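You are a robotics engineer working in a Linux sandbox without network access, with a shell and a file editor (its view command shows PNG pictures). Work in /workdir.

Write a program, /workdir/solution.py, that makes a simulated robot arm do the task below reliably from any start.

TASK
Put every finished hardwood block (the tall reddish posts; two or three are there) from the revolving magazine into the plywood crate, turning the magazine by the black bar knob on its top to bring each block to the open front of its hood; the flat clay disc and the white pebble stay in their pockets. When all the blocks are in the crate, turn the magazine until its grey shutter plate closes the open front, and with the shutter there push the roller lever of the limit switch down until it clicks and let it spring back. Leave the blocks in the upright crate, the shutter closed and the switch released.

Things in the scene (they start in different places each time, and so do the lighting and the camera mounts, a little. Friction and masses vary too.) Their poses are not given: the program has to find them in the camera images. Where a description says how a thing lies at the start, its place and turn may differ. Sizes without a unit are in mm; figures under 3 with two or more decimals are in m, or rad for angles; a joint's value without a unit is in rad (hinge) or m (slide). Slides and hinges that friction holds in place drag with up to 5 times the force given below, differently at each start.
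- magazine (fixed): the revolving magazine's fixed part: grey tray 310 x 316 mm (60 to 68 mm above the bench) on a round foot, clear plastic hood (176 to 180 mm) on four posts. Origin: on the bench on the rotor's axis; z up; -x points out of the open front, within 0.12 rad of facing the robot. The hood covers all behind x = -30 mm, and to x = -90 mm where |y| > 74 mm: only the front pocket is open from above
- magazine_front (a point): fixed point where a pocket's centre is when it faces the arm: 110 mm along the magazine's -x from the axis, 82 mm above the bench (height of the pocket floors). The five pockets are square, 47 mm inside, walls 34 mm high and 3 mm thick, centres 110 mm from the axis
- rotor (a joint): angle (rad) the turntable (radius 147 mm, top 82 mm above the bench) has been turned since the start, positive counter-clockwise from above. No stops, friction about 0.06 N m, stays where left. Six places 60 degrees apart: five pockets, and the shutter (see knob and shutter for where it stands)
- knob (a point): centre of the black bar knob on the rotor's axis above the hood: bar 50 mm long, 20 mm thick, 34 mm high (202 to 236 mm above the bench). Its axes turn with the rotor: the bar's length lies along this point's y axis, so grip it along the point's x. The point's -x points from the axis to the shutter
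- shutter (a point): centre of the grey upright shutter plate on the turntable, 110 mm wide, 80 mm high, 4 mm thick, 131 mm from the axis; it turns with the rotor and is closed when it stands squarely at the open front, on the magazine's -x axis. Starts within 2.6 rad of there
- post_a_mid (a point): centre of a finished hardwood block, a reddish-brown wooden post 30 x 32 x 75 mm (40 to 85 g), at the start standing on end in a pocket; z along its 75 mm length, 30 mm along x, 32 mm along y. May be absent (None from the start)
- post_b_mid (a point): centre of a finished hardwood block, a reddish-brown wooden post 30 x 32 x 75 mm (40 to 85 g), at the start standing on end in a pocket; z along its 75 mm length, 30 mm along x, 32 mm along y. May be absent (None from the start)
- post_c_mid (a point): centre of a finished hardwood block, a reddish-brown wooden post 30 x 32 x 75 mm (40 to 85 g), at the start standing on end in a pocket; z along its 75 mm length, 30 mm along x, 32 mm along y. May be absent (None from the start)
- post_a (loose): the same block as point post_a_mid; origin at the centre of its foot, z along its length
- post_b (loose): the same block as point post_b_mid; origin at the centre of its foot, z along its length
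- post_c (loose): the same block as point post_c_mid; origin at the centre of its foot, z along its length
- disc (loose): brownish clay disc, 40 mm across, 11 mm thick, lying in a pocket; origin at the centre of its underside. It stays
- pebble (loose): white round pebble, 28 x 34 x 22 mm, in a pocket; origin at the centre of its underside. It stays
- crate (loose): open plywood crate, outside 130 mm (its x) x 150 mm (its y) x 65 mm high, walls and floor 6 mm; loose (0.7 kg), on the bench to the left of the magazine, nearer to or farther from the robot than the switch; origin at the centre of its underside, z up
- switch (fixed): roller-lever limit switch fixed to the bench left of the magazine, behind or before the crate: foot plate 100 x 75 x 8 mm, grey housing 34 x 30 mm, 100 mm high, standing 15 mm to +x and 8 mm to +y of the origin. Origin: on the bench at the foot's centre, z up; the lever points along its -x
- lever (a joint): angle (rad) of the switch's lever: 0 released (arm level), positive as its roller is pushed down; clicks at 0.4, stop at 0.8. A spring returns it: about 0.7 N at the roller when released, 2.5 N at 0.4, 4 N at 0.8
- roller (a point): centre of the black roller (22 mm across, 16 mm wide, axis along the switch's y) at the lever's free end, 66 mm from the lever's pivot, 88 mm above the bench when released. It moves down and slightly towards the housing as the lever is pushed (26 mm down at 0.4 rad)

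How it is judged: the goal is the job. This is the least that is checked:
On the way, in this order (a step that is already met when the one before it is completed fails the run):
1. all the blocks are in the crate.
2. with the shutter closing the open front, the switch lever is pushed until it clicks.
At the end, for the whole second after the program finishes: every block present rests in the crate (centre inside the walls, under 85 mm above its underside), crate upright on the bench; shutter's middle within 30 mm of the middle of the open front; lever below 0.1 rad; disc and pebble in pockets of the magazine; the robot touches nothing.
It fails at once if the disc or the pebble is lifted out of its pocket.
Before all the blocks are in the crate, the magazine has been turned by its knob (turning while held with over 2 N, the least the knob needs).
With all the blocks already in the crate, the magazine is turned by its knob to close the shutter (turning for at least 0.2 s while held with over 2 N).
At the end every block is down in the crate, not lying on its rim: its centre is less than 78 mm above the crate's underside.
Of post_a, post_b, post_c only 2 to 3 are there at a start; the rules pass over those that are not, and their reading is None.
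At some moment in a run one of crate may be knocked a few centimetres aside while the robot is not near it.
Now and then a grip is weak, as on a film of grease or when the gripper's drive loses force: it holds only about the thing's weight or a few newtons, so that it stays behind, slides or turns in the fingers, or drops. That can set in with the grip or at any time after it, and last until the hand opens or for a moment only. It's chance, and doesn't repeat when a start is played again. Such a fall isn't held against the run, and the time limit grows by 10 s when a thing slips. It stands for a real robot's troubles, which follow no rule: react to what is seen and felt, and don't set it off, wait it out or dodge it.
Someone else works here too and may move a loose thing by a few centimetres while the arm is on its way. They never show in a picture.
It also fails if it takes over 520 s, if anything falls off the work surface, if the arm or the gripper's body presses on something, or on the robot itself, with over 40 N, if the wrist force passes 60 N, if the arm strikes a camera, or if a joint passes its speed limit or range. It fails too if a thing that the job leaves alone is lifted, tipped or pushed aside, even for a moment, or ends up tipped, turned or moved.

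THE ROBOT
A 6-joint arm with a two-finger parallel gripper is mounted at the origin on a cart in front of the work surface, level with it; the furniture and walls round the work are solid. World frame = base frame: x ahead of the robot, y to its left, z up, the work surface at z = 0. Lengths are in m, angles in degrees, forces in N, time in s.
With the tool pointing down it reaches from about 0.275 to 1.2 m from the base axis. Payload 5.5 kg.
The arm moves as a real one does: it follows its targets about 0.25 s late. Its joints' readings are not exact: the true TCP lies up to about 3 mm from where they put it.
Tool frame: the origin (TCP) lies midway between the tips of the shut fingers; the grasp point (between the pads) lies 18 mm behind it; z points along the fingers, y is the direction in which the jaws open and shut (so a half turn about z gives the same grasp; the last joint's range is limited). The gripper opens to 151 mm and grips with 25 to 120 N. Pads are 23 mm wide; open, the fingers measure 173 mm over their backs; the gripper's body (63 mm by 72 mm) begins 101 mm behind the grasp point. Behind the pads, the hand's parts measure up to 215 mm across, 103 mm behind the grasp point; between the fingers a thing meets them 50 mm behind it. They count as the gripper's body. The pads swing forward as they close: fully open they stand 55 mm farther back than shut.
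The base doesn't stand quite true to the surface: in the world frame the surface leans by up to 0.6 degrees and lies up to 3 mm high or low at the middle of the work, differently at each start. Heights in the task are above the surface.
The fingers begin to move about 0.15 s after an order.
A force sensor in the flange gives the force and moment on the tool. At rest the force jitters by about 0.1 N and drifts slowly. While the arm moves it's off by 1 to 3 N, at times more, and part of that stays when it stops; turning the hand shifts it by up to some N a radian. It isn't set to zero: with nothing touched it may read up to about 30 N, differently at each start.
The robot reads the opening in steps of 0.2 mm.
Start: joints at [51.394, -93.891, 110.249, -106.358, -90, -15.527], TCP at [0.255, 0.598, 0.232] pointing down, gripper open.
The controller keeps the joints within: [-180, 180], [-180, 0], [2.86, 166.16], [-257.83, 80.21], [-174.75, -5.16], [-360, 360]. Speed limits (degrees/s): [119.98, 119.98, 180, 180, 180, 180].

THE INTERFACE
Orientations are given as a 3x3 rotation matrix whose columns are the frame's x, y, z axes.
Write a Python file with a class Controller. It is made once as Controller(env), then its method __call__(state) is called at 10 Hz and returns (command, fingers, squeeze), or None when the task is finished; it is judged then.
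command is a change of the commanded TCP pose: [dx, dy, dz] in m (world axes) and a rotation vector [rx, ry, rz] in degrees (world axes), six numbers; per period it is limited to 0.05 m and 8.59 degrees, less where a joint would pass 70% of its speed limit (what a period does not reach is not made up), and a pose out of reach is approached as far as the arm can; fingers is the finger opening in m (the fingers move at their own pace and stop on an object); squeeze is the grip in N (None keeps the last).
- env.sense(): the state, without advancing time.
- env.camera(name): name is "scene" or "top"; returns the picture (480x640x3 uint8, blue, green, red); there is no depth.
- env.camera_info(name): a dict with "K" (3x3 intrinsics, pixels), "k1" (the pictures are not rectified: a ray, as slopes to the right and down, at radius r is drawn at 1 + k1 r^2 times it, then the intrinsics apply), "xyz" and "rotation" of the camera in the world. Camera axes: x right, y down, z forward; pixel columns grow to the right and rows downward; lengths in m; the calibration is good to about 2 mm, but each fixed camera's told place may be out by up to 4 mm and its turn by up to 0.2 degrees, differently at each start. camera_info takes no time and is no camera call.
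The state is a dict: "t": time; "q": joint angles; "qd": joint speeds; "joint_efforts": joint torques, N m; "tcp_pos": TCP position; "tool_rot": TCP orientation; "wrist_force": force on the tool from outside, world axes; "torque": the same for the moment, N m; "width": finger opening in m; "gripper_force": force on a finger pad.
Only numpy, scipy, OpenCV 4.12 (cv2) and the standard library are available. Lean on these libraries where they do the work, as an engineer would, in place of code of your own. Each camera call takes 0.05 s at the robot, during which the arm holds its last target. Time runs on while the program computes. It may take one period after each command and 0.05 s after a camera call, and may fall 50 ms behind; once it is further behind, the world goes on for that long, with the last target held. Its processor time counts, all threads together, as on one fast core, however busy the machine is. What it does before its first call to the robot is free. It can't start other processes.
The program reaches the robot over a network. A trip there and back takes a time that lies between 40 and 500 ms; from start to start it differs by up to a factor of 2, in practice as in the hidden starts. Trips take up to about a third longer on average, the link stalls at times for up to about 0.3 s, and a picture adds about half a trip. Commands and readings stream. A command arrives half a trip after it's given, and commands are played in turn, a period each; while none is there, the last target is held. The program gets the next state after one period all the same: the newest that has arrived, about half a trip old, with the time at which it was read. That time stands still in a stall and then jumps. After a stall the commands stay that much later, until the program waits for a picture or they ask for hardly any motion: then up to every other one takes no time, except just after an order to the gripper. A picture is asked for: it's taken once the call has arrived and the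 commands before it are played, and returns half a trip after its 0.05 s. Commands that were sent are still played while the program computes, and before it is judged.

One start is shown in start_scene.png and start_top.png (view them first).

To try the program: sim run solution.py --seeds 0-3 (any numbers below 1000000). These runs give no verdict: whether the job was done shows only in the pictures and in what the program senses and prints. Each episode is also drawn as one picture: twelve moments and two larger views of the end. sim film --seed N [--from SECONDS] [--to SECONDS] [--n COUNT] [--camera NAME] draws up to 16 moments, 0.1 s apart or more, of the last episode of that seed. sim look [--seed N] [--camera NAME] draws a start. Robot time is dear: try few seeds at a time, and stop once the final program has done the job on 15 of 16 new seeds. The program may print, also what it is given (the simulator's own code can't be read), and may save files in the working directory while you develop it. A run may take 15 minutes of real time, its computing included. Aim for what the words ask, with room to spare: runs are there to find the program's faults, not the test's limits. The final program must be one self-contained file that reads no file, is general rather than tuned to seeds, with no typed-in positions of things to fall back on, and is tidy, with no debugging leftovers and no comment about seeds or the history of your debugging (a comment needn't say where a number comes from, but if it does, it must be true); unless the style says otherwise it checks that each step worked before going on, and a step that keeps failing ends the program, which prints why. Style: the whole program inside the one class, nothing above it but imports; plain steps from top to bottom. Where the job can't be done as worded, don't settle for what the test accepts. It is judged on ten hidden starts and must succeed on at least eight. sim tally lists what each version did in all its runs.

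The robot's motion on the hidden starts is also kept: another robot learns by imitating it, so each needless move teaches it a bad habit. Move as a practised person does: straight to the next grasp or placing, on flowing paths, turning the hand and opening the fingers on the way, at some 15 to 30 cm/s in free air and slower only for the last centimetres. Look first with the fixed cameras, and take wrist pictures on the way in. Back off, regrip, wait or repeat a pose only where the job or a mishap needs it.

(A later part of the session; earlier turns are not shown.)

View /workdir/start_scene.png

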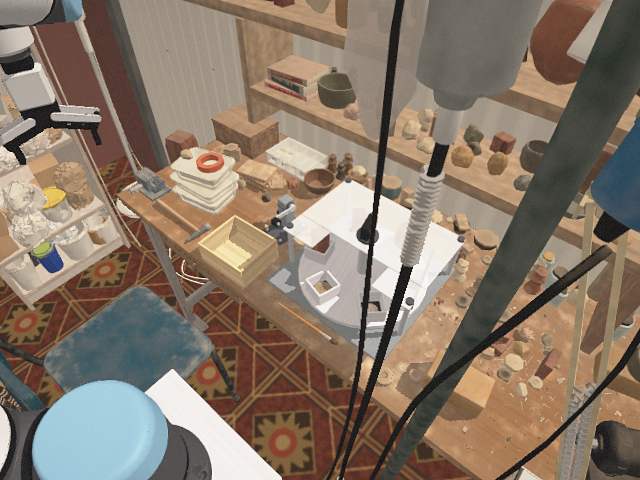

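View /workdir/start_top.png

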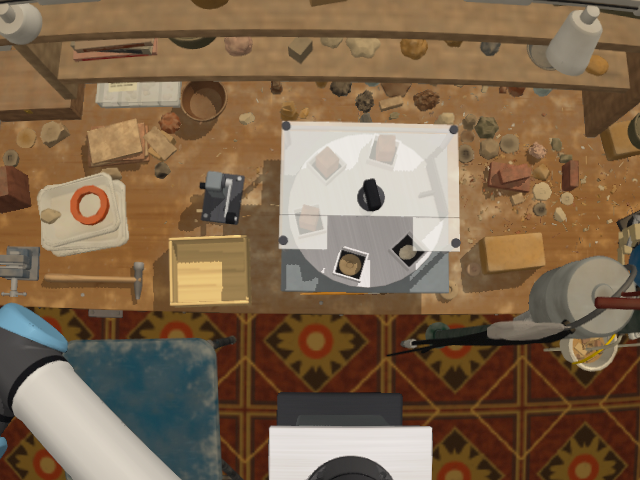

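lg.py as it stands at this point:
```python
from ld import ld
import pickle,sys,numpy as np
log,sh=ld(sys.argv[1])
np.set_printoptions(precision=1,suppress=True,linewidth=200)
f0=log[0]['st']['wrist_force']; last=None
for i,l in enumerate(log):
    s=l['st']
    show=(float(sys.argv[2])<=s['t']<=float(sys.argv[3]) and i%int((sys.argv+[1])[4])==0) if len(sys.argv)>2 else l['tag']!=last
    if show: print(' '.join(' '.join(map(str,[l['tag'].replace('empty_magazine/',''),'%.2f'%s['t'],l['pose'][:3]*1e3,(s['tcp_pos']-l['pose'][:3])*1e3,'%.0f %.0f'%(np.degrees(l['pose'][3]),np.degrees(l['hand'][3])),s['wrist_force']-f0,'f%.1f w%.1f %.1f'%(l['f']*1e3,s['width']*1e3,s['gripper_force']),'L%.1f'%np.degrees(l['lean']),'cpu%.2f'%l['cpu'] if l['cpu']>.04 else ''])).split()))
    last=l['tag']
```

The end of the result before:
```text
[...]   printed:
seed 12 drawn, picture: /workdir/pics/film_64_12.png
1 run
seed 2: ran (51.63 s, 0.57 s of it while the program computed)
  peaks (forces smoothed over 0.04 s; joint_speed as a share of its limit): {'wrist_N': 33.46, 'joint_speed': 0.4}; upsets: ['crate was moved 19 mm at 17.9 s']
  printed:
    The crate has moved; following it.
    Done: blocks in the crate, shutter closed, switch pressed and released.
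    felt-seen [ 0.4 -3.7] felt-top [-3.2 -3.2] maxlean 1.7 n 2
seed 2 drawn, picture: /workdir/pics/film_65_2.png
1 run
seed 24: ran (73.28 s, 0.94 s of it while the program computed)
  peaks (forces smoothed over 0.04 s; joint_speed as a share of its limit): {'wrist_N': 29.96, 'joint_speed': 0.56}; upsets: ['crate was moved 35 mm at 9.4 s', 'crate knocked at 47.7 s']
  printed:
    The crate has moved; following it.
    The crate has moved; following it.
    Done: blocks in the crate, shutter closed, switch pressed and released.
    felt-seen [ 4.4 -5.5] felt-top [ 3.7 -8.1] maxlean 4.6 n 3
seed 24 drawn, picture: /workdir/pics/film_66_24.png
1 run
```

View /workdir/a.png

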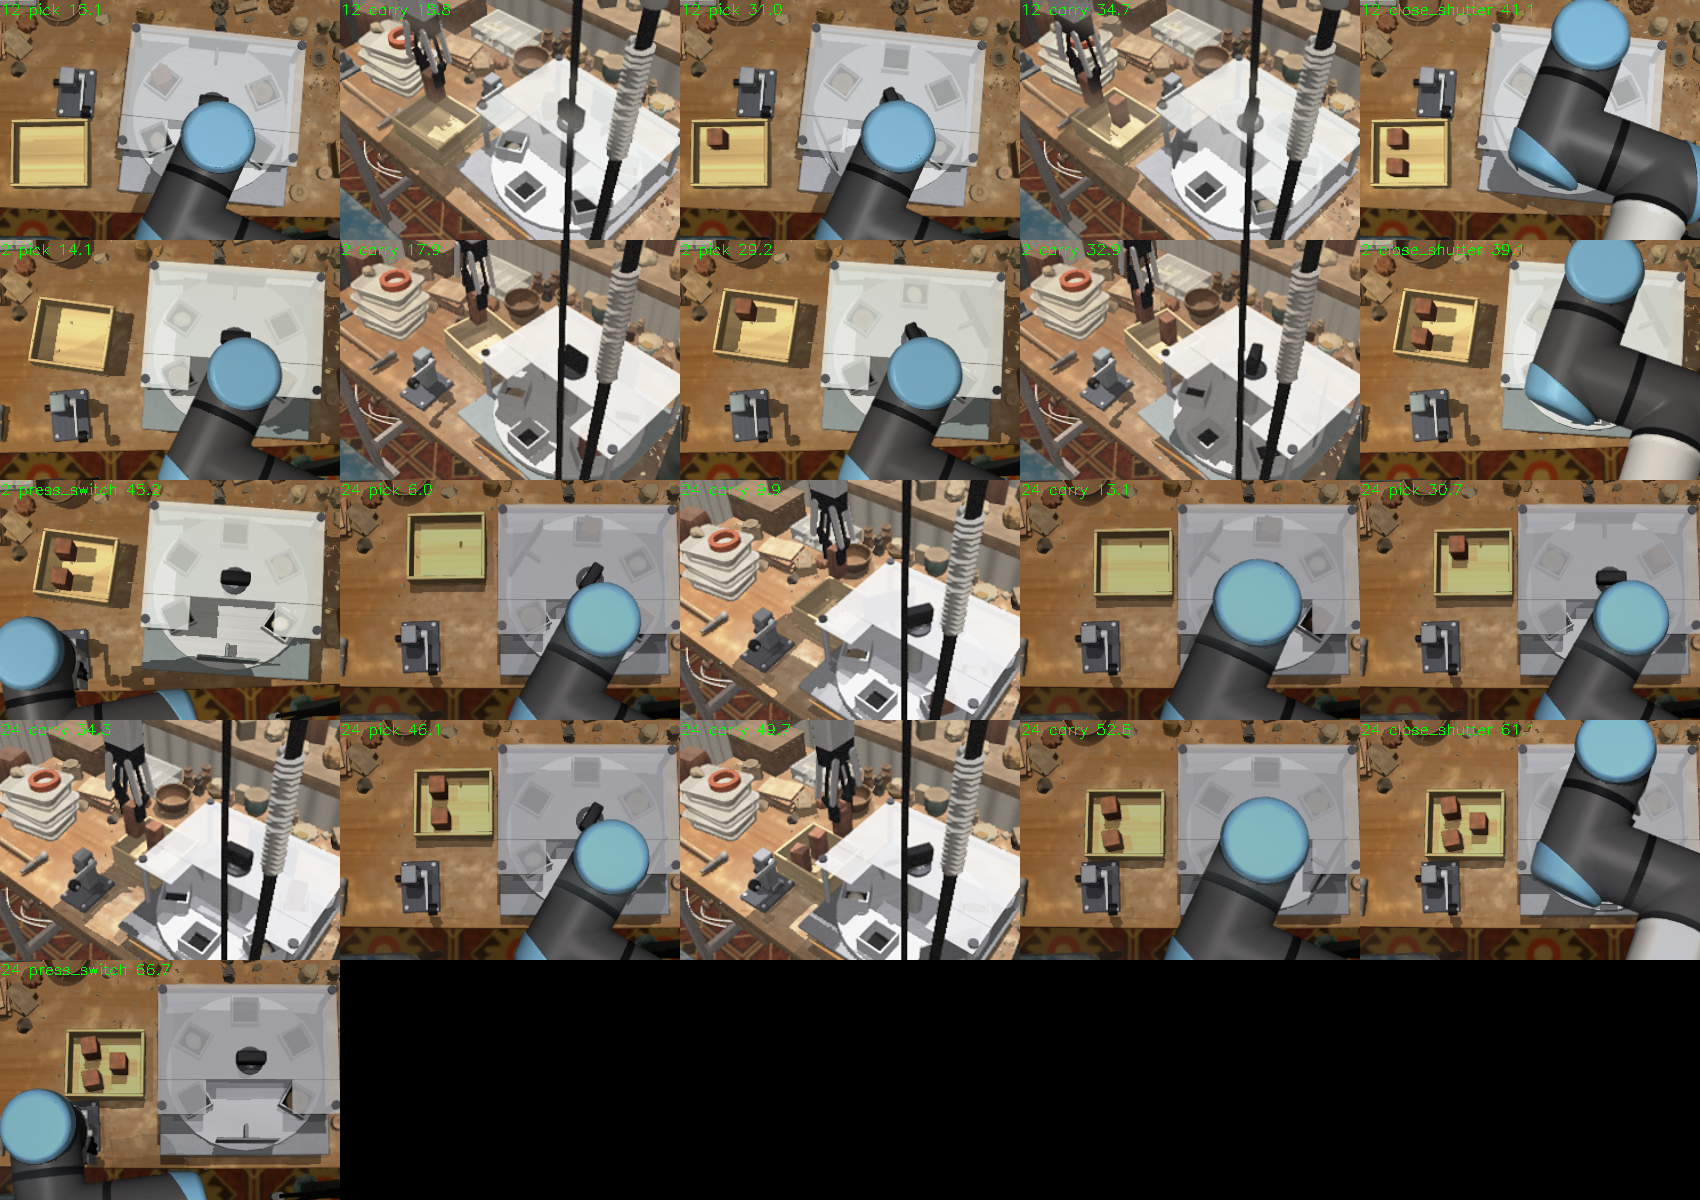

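```bash
cd /workdir && python3 lg.py 12 44 53; grep -n "def " solution.py
```

```bash
cd /workdir && sed -n 1,520p solution.py
```

```text
close_shutter/turn_knob/release_knob/hold 44.02 [552.3 -6.4 197. ] [0. 0. 0.2] 265 264 [1.1 3.9 3.4] f151.0 w19.2 27.0 L0.0
close_shutter/turn_knob/release_knob/hold 44.12 [552.3 -6.4 197. ] [0. 0. 0.2] 265 265 [1.1 3.7 3.3] f151.0 w19.2 27.0 L0.0
close_shutter/turn_knob/release_knob/hold 44.22 [552.3 -6.4 197. ] [0. 0. 0.2] 265 265 [1.4 3.9 3. ] f151.0 w19.2 27.0 L0.0
close_shutter/turn_knob/release_knob/wait/hold 44.33 [552.3 -6.4 197. ] [0. 0. 0.2] 265 265 [1.1 3.8 3.5] f151.0 w19.2 27.0 L0.0
close_shutter/turn_knob/release_knob/wait/hold 44.40 [552.3 -6.4 197. ] [0. 0. 0.2] 265 265 [1.1 3.6 3.4] f151.0 w19.2 27.0 L0.0
close_shutter/turn_knob/release_knob/wait/hold 44.54 [552.3 -6.4 197. ] [0. 0. 0.2] 265 265 [1. 3.6 3.3] f151.0 w19.2 27.0 L0.0
free_roller/travel/move 44.63 [550.8 -3.2 197. ] [ 1.5 -3.1 -0. ] 265 265 [ 3.3 2.1 -0. ] f151.0 w29.6 0.0 L0.0 cpu0.05
free_roller/travel/move 44.73 [546.4 5.9 197. ] [ 5.9 -12.3 -0. ] 266 265 [ 3.2 2.2 -0.1] f151.0 w45.5 0.0 L0.0
free_roller/travel/move 44.84 [539. 21.3 197. ] [ 13.3 -27.7 -0. ] 266 265 [ 3.6 2. -0.3] f151.0 w62.8 0.0 L0.0
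free_roller/travel/move 44.92 [528.7 42.8 197. ] [ 23.6 -49.2 0. ] 267 265 [ 3.4 2.1 -0.1] f151.0 w76.2 0.0 L0.0
free_roller/travel/move 45.02 [516.3 68.4 197.3] [ 35.9 -74.8 -0.3] 267 265 [3.6 2.3 0.2] f151.0 w92.2 0.0 L0.0
free_roller/travel/move 45.11 [504. 94.2 198.6] [ 48.3 -100.6 -1.6] 268 265 [ 3.4 1.8 -0.1] f24.0 w105.6 0.0 L0.0
free_roller/travel/move 45.23 [491.6 119.9 200.6] [ 60.7 -126.3 -3.6] 269 265 [3.7 1.9 0.2] f24.0 w124.0 0.0 L0.0
free_roller/travel/move 45.31 [479.3 145.6 203.2] [ 72.8 -151.5 -6.2] 269 265 [ 3.1 1.3 -0.1] f24.0 w136.3 0.0 L0.0
free_roller/travel/move 45.41 [467. 171.3 206.4] [ 83.9 -174.6 -9.4] 270 265 [3.6 1. 0. ] f24.0 w147.8 0.0 L0.0
free_roller/travel/move 45.54 [454.7 196.9 209.8] [ 92.9 -193.4 -12.8] 270 266 [4.2 0.8 0.1] f24.0 w150.8 0.0 L0.0
free_roller/travel/move 45.62 [442.3 222.6 211.1] [ 101.6 -211. -14.1] 271 266 [3.6 0.3 0.2] f24.0 w150.8 0.0 L0.0
free_roller/travel/move 45.71 [430.5 247.2 203.4] [ 108. -223.8 -6.4] 272 266 [ 3.3 -0.9 0.5] f24.0 w150.8 0.0 L0.0
free_roller/travel/move 45.79 [422. 264.8 183.1] [ 109.4 -225.9 14.2] 272 266 [ 4.2 1.4 -0.3] f24.0 w150.8 0.0 L0.0
free_roller/travel/move 45.88 [418.7 271.8 156. ] [ 103.6 -213.1 41.7] 272 267 [4. 1.6 0.2] f24.0 w148.1 0.0 L0.0
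free_roller/travel/move 46.02 [418.3 272.7 130.5] [ 88.3 -180.1 68.8] 272 268 [ 3.3 2.1 -0.6] f24.0 w130.7 0.0 L0.0
free_roller/travel/move 46.11 [418.3 272.7 108.3] [ 78.5 -159.3 92.5] 272 268 [ 5. 0.2 -0.6] f24.0 w117.3 0.0 L0.0
free_roller/travel/move 46.16 [418.3 272.7 89.6] [ 72.5 -146.7 112.3] 272 269 [ 3.8 0.8 -0.6] f24.0 w108.1 0.0 L0.0
free_roller/travel/move 46.33 [418.3 272.7 74.3] [ 52.4 -104.4 132. ] 272 270 [4.6 1.3 0.2] f24.0 w76.5 0.0 L0.0
free_roller/travel/move 46.42 [418.3 272.7 62.4] [ 41.4 -81. 145.4] 272 270 [3.5 1.8 0.3] f24.0 w61.9 0.0 L0.0
free_roller/travel/move 46.52 [418.3 272.7 53.9] [ 29.7 -56.4 151.6] 272 271 [3.8 1.8 1.5] f24.0 w45.7 0.0 L0.0
free_roller/travel/move 46.61 [418.3 272.7 49.3] [ 20.2 -36.6 147.5] 272 271 [2.6 3. 2. ] f24.0 w31.2 0.0 L0.0
free_roller/travel/move 46.74 [418.3 272.7 47. ] [ 10.4 -16.6 127.1] 272 272 [3. 4.2 0.1] f24.0 w24.0 0.0 L0.0
free_roller/hold 46.75 [418.3 272.7 47. ] [ 9.9 -15.7 125.4] 272 272 [2.5 3.9 0.5] f24.0 w24.0 0.0 L0.0
free_roller/hold 46.93 [418.3 272.7 47. ] [ 3.9 -4.3 85.6] 272 272 [2.4 2.9 0.1] f20.0 w24.0 0.0 L0.0
free_roller/hold 47.03 [418.3 272.7 47. ] [ 2.5 -2. 65.2] 272 272 [ 2.9 1.8 -0.8] f16.0 w24.0 0.0 L0.0
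free_roller/hold 47.09 [418.3 272.7 47. ] [ 1.9 -1.3 54.3] 272 272 [ 3.1 2.2 -0. ] f12.0 w24.0 0.0 L0.0
free_roller/hold 47.23 [418.3 272.7 47. ] [ 0.9 -0.4 32.9] 272 272 [ 2.9 2.6 -0.1] f8.0 w24.0 0.0 L0.0
free_roller/hold 47.34 [418.3 272.7 47. ] [ 0.6 -0.1 22. ] 272 272 [3.8 2.6 0.1] f4.0 w24.0 0.0 L0.0
free_roller/hold 47.44 [418.3 272.7 47. ] [ 0.3 -0.1 13.8] 272 272 [2.7 2.8 0.8] f0.0 w24.0 0.0 L0.0
free_roller/wait/hold 47.52 [418.3 272.7 47. ] [ 0.2 -0. 8.7] 272 272 [ 3.4 1.9 -0.1] f0.0 w24.0 0.0 L0.0
free_roller/wait/hold 47.62 [418.3 272.7 47. ] [ 0. -0. 4.9] 272 272 [3.3 1.7 0.3] f0.0 w24.0 0.0 L0.0
free_roller/wait/hold 47.72 [418.3 272.7 47. ] [-0. -0. 2.5] 272 272 [3.6 1.6 0.6] f0.0 w20.1 0.0 L0.0
free_roller/wait/hold 47.83 [418.3 272.7 47. ] [-0. -0. 1.1] 272 272 [2.9 1.7 0.3] f0.0 w14.6 0.0 L0.0
free_roller/wait/hold 47.93 [418.3 272.7 47. ] [-0. -0. 0.5] 272 272 [2.9 1.8 0.7] f0.0 w10.4 0.0 L0.0
free_roller/wait/hold 48.01 [418.3 272.7 47. ] [-0. -0. 0.3] 272 272 [3.3 2.1 0.9] f0.0 w8.1 0.0 L0.0
free_roller/wait/hold 48.03 [418.3 272.7 47. ] [-0. -0. 0.2] 272 272 [0.4 1.8 5.8] f0.0 w6.5 2.4 L0.0
free_roller/move 48.13 [414.9 272.8 47.2] [ 3.6 -0. 0.3] 272 272 [-3.2 0.8 12. ] f0.0 w4.2 24.8 L0.0
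free_roller/move 48.33 [408.9 273. 47.4] [ 9.6 -0.2 0. ] 272 272 [-2.4 1.5 12.8] f0.0 w4.2 25.2 L0.0
free_roller/move 48.42 [403. 273.2 47.7] [15.6 -0.4 -0.3] 272 272 [-2.6 1.2 13.1] f0.0 w4.2 25.3 L0.0
free_roller/move 48.52 [397.9 273.4 47.9] [20.6 -0.6 -0.5] 272 272 [-3. 1.2 12.9] f0.0 w4.2 25.3 L0.0
free_roller/move 48.62 [396.2 273.4 48. ] [22.3 -0.6 -0.6] 272 272 [-2.8 1.2 13.4] f0.0 w4.2 25.3 L0.0
free_roller/arrive/wait/hold 48.74 [396.2 273.4 48. ] [22.4 -0.6 -0.6] 272 272 [-2.7 0.9 13.2] f0.0 w4.2 25.3 L0.0
free_roller/arrive/wait/hold 48.84 [396.2 273.4 48. ] [22.3 -0.6 -0.6] 272 272 [-2.8 1.2 12.9] f0.0 w4.2 25.3 L0.0
free_roller/arrive/wait/hold 48.92 [396.2 273.4 48. ] [22.2 -0.6 -0.5] 272 272 [4.2 2. 5. ] f0.0 w3.9 24.7 L0.0
free_roller/arrive/wait/hold 49.02 [396.2 273.4 48. ] [20.5 -0.6 -0.5] 272 272 [6.6 2.7 1.1] f0.0 w3.9 24.8 L0.0
free_roller/arrive/wait/hold 49.12 [396.2 273.4 48. ] [16.9 -0.5 -0.5] 272 272 [ 6.5 1.6 -0.8] f0.0 w3.9 24.8 L0.0
free_roller/arrive/wait/hold 49.24 [396.2 273.4 48. ] [11.3 -0.4 -0.5] 272 272 [ 5.5 2.3 -2.6] f0.0 w3.9 24.8 L0.0
free_roller/arrive/wait/hold 49.34 [396.2 273.4 48. ] [ 6.7 -0.3 -0.4] 272 272 [ 5. 1.9 -3.9] f0.0 w3.9 24.9 L0.0
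free_roller/hold 49.42 [396.2 273.4 48. ] [ 3.9 -0.2 -0.4] 272 272 [ 4.9 2.5 -3.6] f20.0 w3.9 24.9 L0.0
free_roller/hold 49.42 [396.2 273.4 48. ] [ 3.9 -0.2 -0.4] 272 272 [ 4.9 2.5 -3.6] f20.0 w3.9 24.9 L0.0
free_roller/hold 49.61 [396.2 273.4 48. ] [ 1. -0.1 -0.3] 272 272 [ 4.5 2.4 -4.1] f20.0 w3.9 24.9 L0.0
press_switch/travel/move 49.72 [396.2 273.4 51.4] [ 0.3 -0.1 -3.7] 272 272 [ 4.5 2.2 -4.1] f0.0 w3.9 24.9 L0.0
press_switch/travel/move 49.83 [396.2 273.4 60.9] [ 0. -0.1 -13.1] 272 272 [ 4.9 2.1 -4. ] f0.0 w3.9 24.9 L0.0
press_switch/travel/move 49.93 [396.2 273.4 76.9] [ -0.1 -0.1 -29.1] 272 272 [ 4.6 2.3 -3.9] f0.0 w3.9 24.9 L0.0
press_switch/travel/move 50.03 [396.2 273.4 99.3] [ -0.2 -0.1 -51.6] 272 272 [ 4.6 2.3 -4.1] f0.0 w3.9 24.9 L0.0
press_switch/travel/move 50.14 [396.2 273.4 126.7] [ -0.2 -0.1 -79. ] 272 272 [ 4.6 2.2 -4.3] f0.0 w3.9 24.9 L0.0
press_switch/travel/move 50.23 [396.2 273.4 154.5] [ -0.1 -0. -106.6] 272 272 [3.7 2.3 0.2] f0.0 w14.3 0.0 L0.0
press_switch/travel/move 50.33 [399. 272.6 182. ] [ -2.8 0.8 -134.1] 272 272 [3.7 2.3 0. ] f0.0 w20.1 0.0 L0.0
press_switch/travel/move 50.43 [409.9 269.4 207.1] [ -13.8 4. -158.8] 272 272 [3.5 2.4 0. ] f0.0 w20.1 0.0 L0.0
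press_switch/travel/move 50.52 [431.2 263.3 223.3] [ -35.1 10.1 -173.1] 271 272 [ 3.8 2.3 -0.5] f0.0 w9.7 0.0 L0.0
press_switch/travel/move 50.60 [457.2 255.7 228.4] [ -61.4 17.7 -174.8] 271 272 [ 4.7 2. -5.2] f0.0 w3.5 27.0 L0.0
press_switch/travel/move 50.70 [483.8 247.9 226.8] [ -88.2 25.3 -164.8] 270 272 [ 3.6 2.5 -7.8] f0.0 w3.5 28.6 L0.0
press_switch/travel/move 50.84 [510.1 240.3 222.3] [-114.4 33. -139. ] 269 272 [ 3.7 2. -9.1] f0.0 w3.5 37.7 L0.0
press_switch/travel/move 50.94 [534.1 233.3 212.4] [-137.9 40.1 -108. ] 269 272 [ 4.6 2.5 -8.2] f0.0 w3.5 34.8 L0.0
press_switch/travel/move 51.02 [551. 228.4 196.2] [-153.8 45.1 -71.6] 268 272 [ 3.4 1.4 -8.3] f0.0 w3.5 32.7 L0.0
press_switch/travel/move 51.12 [557.6 226.5 176.7] [-158.6 46.7 -28.9] 268 272 [ 2.8 1.8 -9.2] f0.0 w3.5 36.0 L0.0
press_switch/travel/move 51.22 [558.1 226.3 159.1] [-153.4 45.3 13.8] 268 272 [ 0.6 3.8 -7.2] f0.0 w3.5 35.3 L0.0
press_switch/travel/move 51.34 [558.1 226.3 144.7] [-137.7 40.9 54.4] 268 272 [ 1.6 2.1 -5.6] f0.0 w3.5 33.4 L0.0
press_switch/travel/move 51.44 [558.1 226.3 133.4] [-119.2 35.5 79. ] 268 271 [ 2.5 2.7 -6.7] f0.0 w3.5 34.8 L0.0
press_switch/travel/move 51.52 [558.1 226.3 125.4] [-100.9 30.3 93. ] 268 271 [ 1.5 2.8 -6.2] f0.0 w3.5 34.0 L0.0
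press_switch/travel/move 51.62 [558.1 226.3 120.7] [-77.1 23.4 99.7] 268 270 [ 3.3 2.7 -5.7] f0.0 w3.5 33.6 L0.0
press_switch/travel/move 51.73 [558.1 226.3 119. ] [-51.5 15.9 97.1] 268 269 [ 3.1 0.9 -5.9] f0.0 w3.5 33.7 L0.0
32:    def __init__(self, env):
36:    def __call__(self, state):
46:    def job(self):
62:    def first_look(self):
78:    def survey(self, top):
93:    def empty_magazine(self):
106:    def close_shutter(self):
118:    def free_roller(self):
142:    def roller_gap(self):
147:    def press_switch(self):
170:    def step_aside(self):
185:    def grip_knob(self, turn):
190:        def opening():
213:    def turn_knob(self, turn):
231:    def release_knob(self):
237:    def follow_knob(self, turn):
252:    def holds_knob(self):
255:    def bar_width(self):
259:    def knob_gap(self):
263:    def axis_doubt(self, direction):
266:    def rotor_turned(self, turn):
273:    def front_angle(self, block):
278:    def next_block(self):
280:        def turning(order):
288:    def pick(self, block):
315:    def carry(self, block):
338:    def hover(self, block, *way):
345:    def set_down(self):
358:    def hand_empty(self):
361:    def plan_grasp(self, block):
387:    def shortfall(self, block, grasp, maps):
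405:    def corners(block, scale=1.0):
408:    def held_corners(self, block):
413:    def plan_release(self, block):
432:    def height_map(self, storeys=3):
436:        def box(pose, x, y, half_x, half_y):
457:    def widen(heights, margin):
461:    def hand_shape(self, opening, pitch=0.0):
473:    def heights_at(heights, points):
478:    def hand(self):
485:    def tool(self, pose, lean, pitch):
491:    def motor_gap(self, poses, lean):
501:    def leans(self, poses):
513:    def aim(self, point, yaw):
517:    def nearest_yaw(self, yaw, period, then=0):
523:    def from_knob(self):
526:    def level(self, pose, z, pitch=0.0):
530:    def rise(self):
534:    def travel(self, goal, fingers, z, pitch=0.0):
536:        def opening():
551:    def move(self, *goals, speed=SPEED, fingers=None, pitch=0.0, unless=None):
575:    def step(self, pose, lean, pitch):
585:    def hold(self, periods):
589:    def wait(self, done, periods):
596:    def arrive(self):
600:    def feel(self):
610:    def find_magazine(self, top):
620:    def cap_score(self, cam):
625:    def find_rotor(self, top):
641:    def pocket_score(self, top):
645:    def pocket(self, k):
649:    def off_pocket(self, k, points):
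652:    def on_tray(self, points):
655:    def hood_depth(self, points):
661:    def unveil(self, top):
685:    def redness(image):
691:    def find_pocket_blocks(self, top, image):
701:            def shown(poses):
719:    def add_fallen_blocks(self, top, image):
742:    def fit_fallen_block(self, top, red, pixel):
753:                def score(poses):
763:    def at_rest(self, heights, poses, tilt):
776:    def find_crate(self, top):
798:    def crate_shift(self, scene):
810:        def score(poses):
819:    def rim_score(self, cam, image):
822:        def score(poses):
828:    def find_stowed(self, top):
835:    def check_crate(self, top):
843:    def find_switch(self, top):
859:    def find_motor(self, top):
873:    def greyness(self, top):
881:    def look(self, name):
888:    def project(cam, points):
895:    def unproject(cam, pixels, z):
901:    def sample(self, cam, image, points):
904:    def patch(self, cam, point, half):
910:    def at(image, pixels):
913:    def contrast(self, cam, image, bright, dark, soft):
917:        def score(poses):
922:    def silhouette(self, cam, pixels, centres, axes):
931:    def upright(self, cam, pixels, poses, half_x, half_y, bottom, top):
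938:    def likeness(models, seen):
943:    def search(score, start, span, step):
956:    def bench(z):
962:    def place(poses, points):
971:    def local(pose, points):
977:    def ring(x, y, z, radius, n=12):
982:    def frame(x, y, z, half_x, half_y, grow=0, n=6):
989:    def heading(angle):
993:    def wrap(angle):
```

```text
from itertools import permutations, product
from types import SimpleNamespace

import cv2
import numpy as np
from scipy.spatial.transform import Rotation


class Controller:
    """Empties the revolving magazine into the crate, closes its shutter and presses the switch.

    Lengths are in m, angles in rad. A thing's pose is (x, y, yaw) as the top camera sees it.
    The hand points down; its pose is (x, y, z, yaw), with the jaws opening across the yaw.
    The steps are generators that yield one command a period.

    A motor hangs just over the forearm when the hand is at the knob. So the hand comes and goes
    there on the level, with the jaws wide open, which draws the pads up clear of the knob; and
    where that is not enough it leans a few degrees about its pads, taking the forearm to the left.
    """

    KNOB_Z = 0.197                              # TCP height at the knob
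    EMPTY_Z = 0.22                              # TCP height at which the fingers clear the hood
    CARRY_Z = 0.25                              # TCP height at which a held block clears the hood
    BLOCK = np.array([0.0155, 0.0155, 0.0375])  # half sizes
    SLOTS = [(0.03, 0.024), (-0.03, 0.024), (0.0, -0.026)]  # places for the blocks in the crate
    LEAN_TO = np.array([0.28, 0.96, 0])         # the arm's left when it reaches for the knob
    WIDE = 0.151                                # full opening of the jaws
    SQUEEZE = 25                                # N
    SPEED = 0.29                                # m/s in free air
    TRIES = 7                                   # mishaps before giving up

    def __init__(self, env):
        self.env = env
        self.steps = self.job()

    def __call__(self, state):
        self.state = state
        try:
            return next(self.steps, None)
        except RuntimeError as why:
            print("Stopped:", why)
            return None

    # ------------------------------------------------------------------ the job

    def job(self):
        self.pose, self.lean, self.pitch, self.fingers = self.hand(), 0.0, 0.0, self.state["width"]
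        self.first_look()
        for _ in range(self.TRIES):
            trouble = yield from self.empty_magazine()
            trouble = trouble or (yield from self.close_shutter())
            trouble = trouble or (yield from self.free_roller())
            trouble = trouble or (yield from self.press_switch())
            if not trouble:
                print("Done: blocks in the crate, shutter closed, switch pressed and released.")
                return
            print("Looking again:", trouble)
            yield from self.step_aside()
            self.survey(self.look("top"))
        raise RuntimeError(f"too many tries failed; in the last, {trouble}")

    def first_look(self):
        """Find the fixed things, bring the two cameras into agreement, then find the rest."""
        self.scene_shift = np.zeros(3)
        top, scene = self.look("top"), self.look("scene")
        self.first_picture = top.image
        self.magazine = self.find_magazine(top)
        other, _ = self.search(self.cap_score(scene), self.magazine, (0.015, 0.015, 0), (0.003, 0.003, 1))
        self.scene_shift[:2] = (self.magazine - other)[:2]
        # The rotor's axis in the arm's own coordinates; holding the knob refines it.
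        self.axis = 0.55 * self.magazine[:2] + 0.45 * other[:2]
        self.axis_cov = np.eye(2) * 0.003 ** 2
        self.switch = self.find_switch(top)
        self.motor = self.find_motor(top)
        self.total, self.in_crate, self.taken = None, 0, 0
        self.survey(top)

    def survey(self, top):
        """Find the crate, the rotor's angle and the blocks that are still to be moved."""
        self.check_crate(top)
        self.rotor = self.find_rotor(top)
        clear = self.unveil(top)
        self.blocks = self.find_pocket_blocks(top, clear)
        if self.total is None:
            self.total = len(self.blocks)
            if self.total not in (2, 3):
                raise RuntimeError(f"I see {self.total} blocks in the magazine, not two or three")
        else:
            self.add_fallen_blocks(top, clear)
            if not self.blocks and self.in_crate < self.total:
                raise RuntimeError("a block is not in the crate, and I cannot see where it went")

    def empty_magazine(self):
        while self.blocks:
            block = self.next_block()
            turn = self.wrap(self.front_angle(block) - self.rotor)
            if block.on_rotor and (abs(turn) > 0.15 if block.in_pocket else self.plan_grasp(block) is None):
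                trouble = (yield from self.grip_knob(turn)) or (yield from self.turn_knob(turn))
                if trouble:
                    return trouble
            trouble = (yield from self.pick(block)) or (yield from self.carry(block)) or (yield from self.set_down())
            if trouble:
                return trouble
            self.blocks = [other for other in self.blocks if other is not block]

    def close_shutter(self):
        turn = self.wrap(self.magazine[2] - self.rotor)
        if abs(turn) < 0.06:
            return None
        trouble = yield from self.grip_knob(turn)
        if trouble:
            return trouble
        self.check_crate(self.look("top"))
        if self.in_crate < self.total:
            return "a block is missing from the crate"
        return (yield from self.turn_knob(turn))

    def free_roller(self):
        """If the crate has been knocked under the roller, take it by a wall and draw it back."""
        if self.roller_gap() > 0.007:
            return None
        pull = (self.roller_gap() - 0.025) * self.heading(self.switch[2])
        spots = self.place(self.crate, self.frame(0, 0, 0.047, 0.062, 0.072, n=11))
        poses = np.c_[spots[:, :2], self.crate[2] + np.repeat([0, np.pi / 2], 22)]
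        shape = self.hand_shape(0.024)
        lowest = (self.heights_at(self.widen(self.height_map(), 0.006), self.place(poses, shape)) - shape[:, 2]).max(1)
        free = poses[lowest < 0.047]
        if not len(free):
            raise RuntimeError("the crate blocks the roller, and there is no room to grip it")
        x, y, yaw = free[(free[:, :2] @ pull).argmax()]
        yield from self.travel(self.aim((x, y, 0.047), self.nearest_yaw(yaw, np.pi)), 0.024, self.EMPTY_Z)
        for self.fingers in np.linspace(0.024, 0, 7):
            yield from self.hold(1)
        if not (yield from self.wait(lambda: self.state["gripper_force"] > 10 and self.state["width"] > 0.003, 15)):
            return "the fingers missed the crate's wall"
        yield from self.move(self.pose + [*pull, 0.001, 0], speed=0.06)
        yield from self.arrive()
        self.crate[:2] += pull
        self.fingers = 0.02
        yield from self.hold(3)

    def roller_gap(self):
        """The room between the crate and the way down of the roller and the fingers."""
        way = self.place(self.switch, self.frame(-0.046, -0.032, 0, 0.012, 0.014))
        return (np.abs(self.local(self.crate, way)) - [0.065, 0.075]).max(1).min()

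    def press_switch(self):
        """Push the roller along its arc with shut fingers, halfway from the click to the stop."""
        yaw = self.nearest_yaw(self.switch[2], np.pi / 2)
        lever = np.linspace(0, 0.58, 4)
        along = -0.05 + 0.066 * (1 - np.cos(lever)) - 0.011 * lever
        tips = self.place(self.switch, np.c_[along, np.full(4, -0.034), 0.099 - 0.066 * np.sin(lever)])
        arc = [self.aim(tip, yaw) for tip in tips]
        above = arc[0] + [0, 0, 0.02, 0]
        yield from self.travel(above, 0, self.EMPTY_Z)
        if self.pocket_score(self.look("top"))(self.magazine[None])[0] > 0.85:
            return "a pocket stands at the front, not the shutter"
        if self.roller_gap() < 0.07:
            self.crate += self.crate_shift(self.look("scene"))[0]
            if self.roller_gap() < 0.002:
                return "the crate stands under the roller"
        yield from self.move(*arc, speed=0.07)
        yield from self.arrive()
        pressed = yield from self.feel()
        yield from self.move(arc[0], above + [0, 0, 0.02, 0], speed=0.12)
        yield from self.arrive()
        if pressed - (yield from self.feel()) < 1.2:
            return "the lever's spring was not felt"

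    def step_aside(self):
        """After a mishap: let go, rise, and swing to the left until the cameras see the work."""
        if self.from_knob() < 0.02:
            yield from self.release_knob()
            way = [self.pose + [0, 0.15, 0, 0]]
        else:
            self.fingers = max(self.state["width"] + 0.01, 0.04)
            yield from self.hold(3)
            way = self.rise()
        left = max(self.crate[1], self.switch[1]) + 0.1
        yield from self.move(*way, [self.magazine[0] - 0.3, left, self.CARRY_Z, self.pose[3]])
        yield from self.hold(2)

    # ------------------------------------------------------------------ the knob

    def grip_knob(self, turn):
        yaw = self.nearest_yaw(self.rotor + np.pi / 2, np.pi, then=turn)
        goal = np.r_[self.axis, self.KNOB_Z, yaw]
        run_in = goal + (self.pose - goal) * [1, 1, 0, 1] * min(0.5, 0.12 / self.from_knob())

        def opening():
            if self.from_knob() < 0.03:
                return 0.045
            return self.WIDE if self.pose[2] > 0.13 else self.fingers

        speed = min(self.SPEED, self.from_knob())  # a short way must still leave the fingers time to open
        yield from self.move(*self.rise(), run_in, goal, speed=speed, fingers=opening)
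        yield from self.hold(3)
        for _ in range(3):
            # The knob does not give, so the fingers creep over the stretch where its place is in doubt.
            width = self.bar_width()
            for self.fingers in np.arange(width + 0.002 + 4 * self.axis_doubt(yaw + np.pi / 2), width + 0.001, -0.0005):
                yield from self.follow_knob(0)
            self.fingers = 0
            for _ in range(15):
                yield from self.follow_knob(0)
                if self.holds_knob() and self.state["gripper_force"] > 12:
                    return None
            print("The grip on the knob is weak; gripping again.")
            self.fingers = 0.045
            yield from self.hold(4)
        return "the knob is not held squarely"

    def turn_knob(self, turn):
        """Turn, gently while the axis is in doubt, and let go. A knob that lags forces the jaws open."""
        goal, rate = self.pose[3] + turn, 0
        for _ in range(200):
            left = goal - self.pose[3]
            rate = min(rate + 0.3, 1.25, np.sqrt(5 * abs(left)), 0.0007 / self.axis_doubt(self.pose[3]))
            # The drive does not yield, so a leaning hand's opening has to follow the slanted bar's width.
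            self.fingers = self.bar_width() - 0.0006
            yield from self.follow_knob(np.clip(left, -0.1 * rate, 0.1 * rate))
            behind, gap = abs(goal - self.hand()[3]), self.knob_gap()
            if behind < 0.1 and -0.005 < gap < 0.0015:
                self.rotor_turned(turn)
                yield from self.follow_knob(goal - self.pose[3])
                return (yield from self.release_knob())
            if behind < 0.01 or not -0.005 < gap < 0.008:
                break
        return "the knob slipped"

    def release_knob(self):
        held, self.fingers = self.state["width"], self.WIDE
        yield from self.hold(4)
        if not (yield from self.wait(lambda: self.state["width"] > min(held + 0.003, 0.1), 30)):
            raise RuntimeError("the fingers do not open")

    def follow_knob(self, turn):
        """One period on the knob. The hand is drawn to it along the jaws; a Kalman filter takes that in."""
        hand = self.hand()
        bar, jaws = self.heading(hand[3]), self.heading(hand[3] + np.pi / 2)
        slide = 0
        if self.holds_knob():
            gain = self.axis_cov @ jaws / (jaws @ self.axis_cov @ jaws + 0.0003 ** 2)
            self.axis = self.axis + gain * (jaws @ (hand[:2] - self.axis))
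            self.axis_cov = self.axis_cov - np.outer(gain, jaws @ self.axis_cov) + np.eye(2) * 0.00005 ** 2
            slide = bar @ (hand[:2] - self.axis)
        elif self.state["gripper_force"] > 0.5 and self.state["width"] < 0.035:
            self.axis = self.axis + jaws * (jaws @ (hand[:2] - self.axis))
        yaw = self.pose[3] + turn
        yield from self.step(np.r_[self.axis + slide * self.heading(yaw), self.pose[2], yaw], self.lean, 0.0)

    def holds_knob(self):
        return -0.004 < self.knob_gap() < 0.0005 and self.state["gripper_force"] > 2

    def bar_width(self):
        """The opening at which the hand, as it is told to stand, grips the bar."""
        return 0.0192 + 0.027 * self.lean * abs(self.LEAN_TO[:2] @ self.heading(self.pose[3] + np.pi / 2))

    def knob_gap(self):
        """How much wider the jaws stand than the bar, allowing for the hand's lean."""
        return self.state["width"] - 0.02 - 0.031 * abs(self.state["tool_rot"][2, 1])

    def axis_doubt(self, direction):
        return np.sqrt(self.heading(direction) @ self.axis_cov @ self.heading(direction))

    def rotor_turned(self, turn):
        self.rotor += turn
        spin, pivot = Rotation.from_euler("z", turn), np.r_[self.magazine[:2], 0]
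        for block in self.blocks:
            if block.on_rotor:
                block.centre, block.axes = pivot + spin.apply(block.centre - pivot), spin.apply(block.axes)

    def front_angle(self, block):
        """The rotor's yaw at which the block stands at the open front."""
        x, y = self.local(self.magazine, block.centre)
        return self.rotor - np.arctan2(-y, -x)

    def next_block(self):
        """A fallen block first, else the order that takes the least turning, closing included."""
        def turning(order):
            angles = [self.rotor, *map(self.front_angle, order), self.magazine[2]]
            turns = np.abs(self.wrap(np.diff(angles)))
            return order[0].in_pocket, turns.sum() + 3 * (turns[0] > 0.15)
        return min(permutations(self.blocks), key=turning)[0]

    # ------------------------------------------------------------------ the blocks

    def pick(self, block):
        """Grip the block, looking into the crate while the fingers close."""
        self.grasp = grasp = self.plan_grasp(block)
        if grasp is None:
            raise RuntimeError("a block lies where the fingers cannot reach it")
        z = max(self.CARRY_Z, grasp.tip[2] + 0.08)
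        yield from self.travel(self.aim(grasp.tip, grasp.yaw), grasp.opening, z, grasp.pitch)
        yield from self.hold(1)
        if not block.in_pocket or self.axis_doubt(grasp.yaw + np.pi / 2) > 0.002:
            for self.fingers in np.arange(grasp.opening - 0.008, grasp.width, -0.003):
                yield from self.hold(1)
        crate_in_view = self.local(self.magazine, block.centre)[1] < 0.06 and not grasp.pitch
        for _ in range(3):
            self.fingers = 0
            yield from self.hold(3)
            if crate_in_view:
                self.check_crate(self.look("top"))
            firm = yield from self.wait(lambda: self.state["gripper_force"] > 10, 7 if crate_in_view else 15)
            if self.hand_empty():
                return "the fingers missed the block"
            if firm:
                return None
            print("The grip on the block is weak; gripping again.")
            self.fingers = grasp.opening
            yield from self.hold(4)
        return "the grip on the block stays weak"

    def carry(self, block):
        """Bring the block to just above its place, and make sure that the crate is still there."""
        out = self.level(self.pose, max(self.CARRY_Z, self.pose[2] + 0.06), self.pitch)
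        if block.in_pocket:
            out[0] -= np.clip(0.028 - self.motor_gap(out[None], 0)[0], 0, 0.03)
        yield from self.hover(block, self.level(self.pose, (self.pose[2] + out[2]) / 2, self.pitch), out)
        yield from self.hold(2)
        if self.hand_empty():
            return "the block slipped out of the fingers"
        shift, fit = self.crate_shift(self.look("scene"))
        if not shift.any():
            return None
        print("The crate has moved; following it.")
        if fit > 0.33 and not self.stowed.any():
            self.crate += shift
            yield from self.hover(block)
        else:  # the fit is poor, or the blocks in it may have slid: clear the top camera's view
            back = self.aim(self.place(self.magazine, (-0.11, 0.04, self.CARRY_Z))[0], self.pose[3])
            yield from self.move(self.level(self.pose, self.CARRY_Z), back)
            yield from self.hold(2)
            self.check_crate(self.look("top"))
            yield from self.hover(block, back)

    def hover(self, block, *way):
        """Choose the block's place and go there, stopping just above the crate and what stands in it."""
        self.drop = self.plan_release(block)
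        z = (0.105 if self.stowed.any() else 0.08) - self.held_corners(block)[:, 2].min()
        over = [self.level(self.drop, self.CARRY_Z)] if way else []
        yield from self.move(*way, *over, self.level(self.drop, z), unless=self.hand_empty)

    def set_down(self):
        """Lower with an eased grip, so that a block that hangs low slides up rather than jams, and let go."""
        width = self.state["width"]
        yield from self.move(self.drop, speed=0.15, unless=self.hand_empty,
                             fingers=lambda: width + 0.00045 if self.pose[2] < self.drop[2] + 0.045 else 0)
        down = yield from self.wait(lambda: self.hand_empty() or self.hand()[2] < self.drop[2] + 0.02, 25)
        if self.hand_empty():
            return "the block slipped out of the fingers"
        if not down:
            return "the block does not go down into the crate"
        self.fingers = width + 0.01
        yield from self.hold(2)

    def hand_empty(self):
        return self.state["width"] < 0.025

    def plan_grasp(self, block):
        """The plainest grasp that leaves the hand room, or None if nothing fits."""
        flattest, middle, steep = sorted(block.axes, key=lambda axis: abs(axis[2]) / np.linalg.norm(axis))
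        top = np.r_[block.centre[:2], block.centre[2] + steep @ steep / abs(steep[2])]
        sides = [(flattest, middle), (middle, flattest)][:2 if abs(middle[2]) < 0.003 else 1]
        rooms = [(0.006, 0.024), (0.002, 0.014)]  # round the hand; between the jaws and the block
        tricks = [(0, 0, 0)] if block.in_pocket else list(product(
            (0, -0.4, 0.4, -0.75, 0.75), (0, -0.17, 0.17, -0.35, 0.35, -0.5, 0.5), (0, -0.25, 0.25)))
        options = []
        for (across, along), (margin, spare), (shift, pitch, skew) in product(sides, rooms, tricks):
            yaw = self.nearest_yaw(np.arctan2(across[1], across[0]) + np.pi / 2 + skew, np.pi)
            width = 2 * np.linalg.norm(across) + 0.025 * abs(skew)
            cost = abs(shift) + 3 * abs(pitch) + 3 * abs(skew) + 20 * width - 300 * margin
            if block.in_pocket:  # jaws that point past the knob can narrow on the way from it
                cost -= 30 * abs(self.local(np.r_[top[:2], yaw], self.magazine)[0])
            options.append(SimpleNamespace(cost=cost, tip=top + shift * along - [0, 0, 0.034], yaw=yaw, pitch=pitch,
                                           width=width, opening=width + spare, margin=margin))
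        storeys = [self.height_map(storey) for storey in (1, 2, 3)]
        maps = {margin: [self.widen(heights, margin) for heights in storeys] for margin, _ in rooms}
        for grasp in sorted(options, key=lambda option: option.cost):
            short = self.shortfall(block, grasp, maps[grasp.margin])
            if short < 0.02:
                grasp.tip[2] += short
                return grasp
        return None

    def shortfall(self, block, grasp, maps):
        """How much higher than planned the hand must stay when it comes and goes along its own axis."""
        pose = np.r_[grasp.tip, grasp.yaw]
        for z in (grasp.tip[2], self.CARRY_Z):
            wrist = self.level(self.level(pose, z + 0.37, grasp.pitch), z)
            if grasp.pitch and not (0.34 < np.hypot(*wrist[:2]) < 0.8 and self.motor_gap(wrist[None], 0)[0] > 0.03
                                    and wrist[0] < self.magazine[0] + 0.12):
                return np.inf
        hand = self.place(pose[[0, 1, 3]], self.hand_shape(grasp.opening, grasp.pitch)) + [0, 0, pose[2]]
        storey = np.digitize(hand[:, 2], (0.035, 0.15))  # low points can pass under the tray or the hood
        short = (np.choose(storey, [self.heights_at(heights, hand[None])[0] for heights in maps]) - hand[:, 2]).max()
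        for z, heights in ((0.058, maps[1]), (0.174, maps[2])):
            lifted = [self.level(np.r_[corner, grasp.yaw], z, grasp.pitch) for corner in self.corners(block, 0.85)]
            if block.centre[2] < z and self.heights_at(heights, np.array([lifted])).max() > z + 0.0075:
                return np.inf
        return max(short, 0)

    @staticmethod
    def corners(block, scale=1.0):
        return block.centre + np.array(list(product((-scale, scale), repeat=3))) @ block.axes

    def held_corners(self, block):
        """The block's corners relative to the hand that holds it."""
        place, turn = self.tool(np.r_[self.grasp.tip, self.grasp.yaw], 0, self.grasp.pitch)
        return turn.inv().apply(self.corners(block) - place)

    def plan_release(self, block):
        """The hand's pose that sets the held block on the crate's floor with room all round."""
        corners = self.held_corners(block)
        (x0, y0, z0), (x1, y1, _) = corners.min(0), corners.max(0)
        outline = self.frame((x0 + x1) / 2, (y0 + y1) / 2, z0 - 0.002, (x1 - x0) / 2, (y1 - y0) / 2, n=8)
        shape = np.vstack([outline, self.hand_shape(self.state["width"] + 0.01)])
        spots = np.mgrid[-0.042:0.043:0.006, -0.048:0.049:0.006, 0:2].reshape(3, -1).T
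        poses = np.c_[self.place(self.crate, spots)[:, :2], self.crate[2] + spots[:, 2] * np.pi / 2]
        slot = self.SLOTS[self.total - len(self.blocks)]
        detour = 0.05 * np.linalg.norm(spots[:, :2] - slot, axis=1) + 0.001 * spots[:, 2]
        ground, options = self.height_map(), []
        for margin in (0.01, 0.006, 0.002):
            under = self.heights_at(self.widen(ground, margin), self.place(poses, shape))
            z = (under - shape[:, 2]).max(1)
            cost = 0.3 * z + detour - margin + 0.01 * (under[:, :len(outline)] > 0.01).sum(1)
            options.append((cost.min(), *poses[cost.argmin()], z[cost.argmin()]))
        _, x, y, yaw, z = min(options)
        return self.aim((x, y, z), self.nearest_yaw(yaw, 2 * np.pi if abs(x0 + x1) > 0.01 else np.pi))

    def height_map(self, storeys=3):
        """The heights of known things on the bench grid, up to a storey: bench, turntable, hood."""
        grid = self.bench(0)

        def box(pose, x, y, half_x, half_y):
            p = self.local(pose, grid)
            return (np.abs(p[..., 0] - x) < half_x) & (np.abs(p[..., 1] - y) < half_y)

        radius = np.linalg.norm(self.local(self.magazine, grid), axis=-1)
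        parts = [(box(self.crate, 0, 0, 0.065, 0.075), 0.065), (box(self.crate, 0, 0, 0.059, 0.069), 0.006),
                 (self.stowed, 0.081),
                 (box(self.switch, 0, 0, 0.05, 0.0375), 0.008), (box(self.switch, 0.015, 0.008, 0.018, 0.022), 0.105),
                 (box(self.switch, -0.015, -0.02, 0.04, 0.006) | box(self.switch, -0.05, -0.034, 0.011, 0.01), 0.1)]
        if storeys > 1:
            shutter = box(self.pocket(0), -0.131, 0, 0.003, 0.055) | box(self.pocket(0), -0.118, 0, 0.013, 0.004)
            parts += [(self.on_tray(grid), 0.068), (radius < 0.147, 0.082), (shutter, 0.162)]
            parts += [(self.off_pocket(k, grid) < 0.0265, 0.116) for k in range(1, 6)]
        if storeys > 2:
            parts += [(self.hood_depth(grid) > 0, 0.182), (radius < 0.027, 0.236)]
        heights = np.zeros(grid.shape[:2], np.float32)
        for where, height in parts:
            heights[where] = height
        return heights

    @staticmethod
    def widen(heights, margin):
        size = 2 * round(margin / 0.002) + 1
        return cv2.dilate(heights, cv2.getStructuringElement(cv2.MORPH_ELLIPSE, (size, size)))

    def hand_shape(self, opening, pitch=0.0):
        """Points 6 mm under the fingertips, knuckles and body, relative to the TCP."""
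        half = opening / 2
        rows = [(0.012, half + 0.003, 0), (0.012, half + 0.011, 0), (0.02, half + 0.012, 0.038),
                (0.02, half + 0.022, 0.038), (0.021, half + 0.033, 0.055), (0.021, half + 0.025, 0.075),
                (0.021, 0.5 * half + 0.025, 0.095), (0.032, 0.012, 0.119), (0.032, 0.04, 0.119),
                (0.036, 0.015, 0.15), (0.036, 0.045, 0.15)]
        points = [(t * x, side * y, z - 0.006) for x, y, z in rows for side in (-1, 1) for t in (-1, -0.33, 0.33, 1)]
        place, turn = self.tool(np.zeros(4), 0, pitch)
        return place + turn.apply(points)

    @staticmethod
    def heights_at(heights, points):
        return cv2.remap(heights, np.float32((points[..., 1::-1] - [-0.3, 0.28]) / 0.002), None, cv2.INTER_NEAREST)

    # ------------------------------------------------------------------ motion

    def hand(self):
        """The hand's measured pose; the base and wrist joints tell the whole turns of its yaw."""
        rough = np.radians(self.state["q"][0] - self.state["q"][5])
        yaw = np.arctan2(*self.state["tool_rot"][1::-1, 0])
        upright = self.state["tcp_pos"] - 0.02 * (self.state["tool_rot"][:, 2] + [0, 0, 1])
        return np.r_[upright, rough + self.wrap(yaw - rough)]

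    def tool(self, pose, lean, pitch):
        """The TCP's place and turn when the hand leans, and pitches about the jaws' axis, round its pads."""
        turn = (Rotation.from_rotvec(lean * np.cross([0, 0, 1], self.LEAN_TO))
                * Rotation.from_euler("ZY", [pose[3], pitch]))
        return pose[:3] + [0, 0, 0.02] - turn.apply([0, 0, 0.02]), turn

    def motor_gap(self, poses, lean):
        """The distance between the hanging motor and the drum at the forearm's end, for each pose."""
        wrist = poses[:, :3] + [0, 0, 0.02 + 0.379 * np.cos(lean)] + 0.379 * np.sin(lean) * self.LEAN_TO
        x, y, z = wrist.T[..., None]
        base = np.arctan2(y, x) - np.arcsin(0.174 / np.hypot(x, y))
        dx, dy, dz = self.motor[:, 0] - x, self.motor[:, 1] - y, self.motor[:, 2] - z
        radial = np.hypot(dx * np.cos(base) + dy * np.sin(base) + 0.12, dz) - 0.03
        axial = dx * np.sin(base) - dy * np.cos(base) - 0.178
        return np.hypot(np.maximum(radial, 0), np.maximum(axial, 0)).min(1, initial=1) - 0.02

    def leans(self, poses):
        """The least lean that keeps the forearm 1 cm off the motor, eased in and out along a path."""
        choices = np.linspace(0, 0.25, 26)
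        gaps = np.array([self.motor_gap(poses, lean) for lean in choices])
        need = np.r_[self.lean, choices[np.minimum(gaps, 0.01).argmax(0)]]
        knots = [0, len(poses)]
        while True:
            eased = np.interp(np.arange(len(need)), knots, need[knots])
            if (need - eased).max() < 0.002:
                return eased[1:]
            knots = sorted([*knots, (need - eased).argmax()])

    def aim(self, point, yaw):
        """The hand's pose for a point seen by the camera, corrected by the offset felt at the knob."""
        return np.r_[point[:2] + self.axis - self.magazine[:2], point[2], yaw]

    def nearest_yaw(self, yaw, period, then=0):
        """The equivalent yaw nearest to the hand's that leaves the wrist room to turn on by `then`."""
        options = yaw + period * np.arange(-12, 13)
        options = options[(np.abs(options) < 5.3) & (np.abs(options + then) < 5.3)]
```

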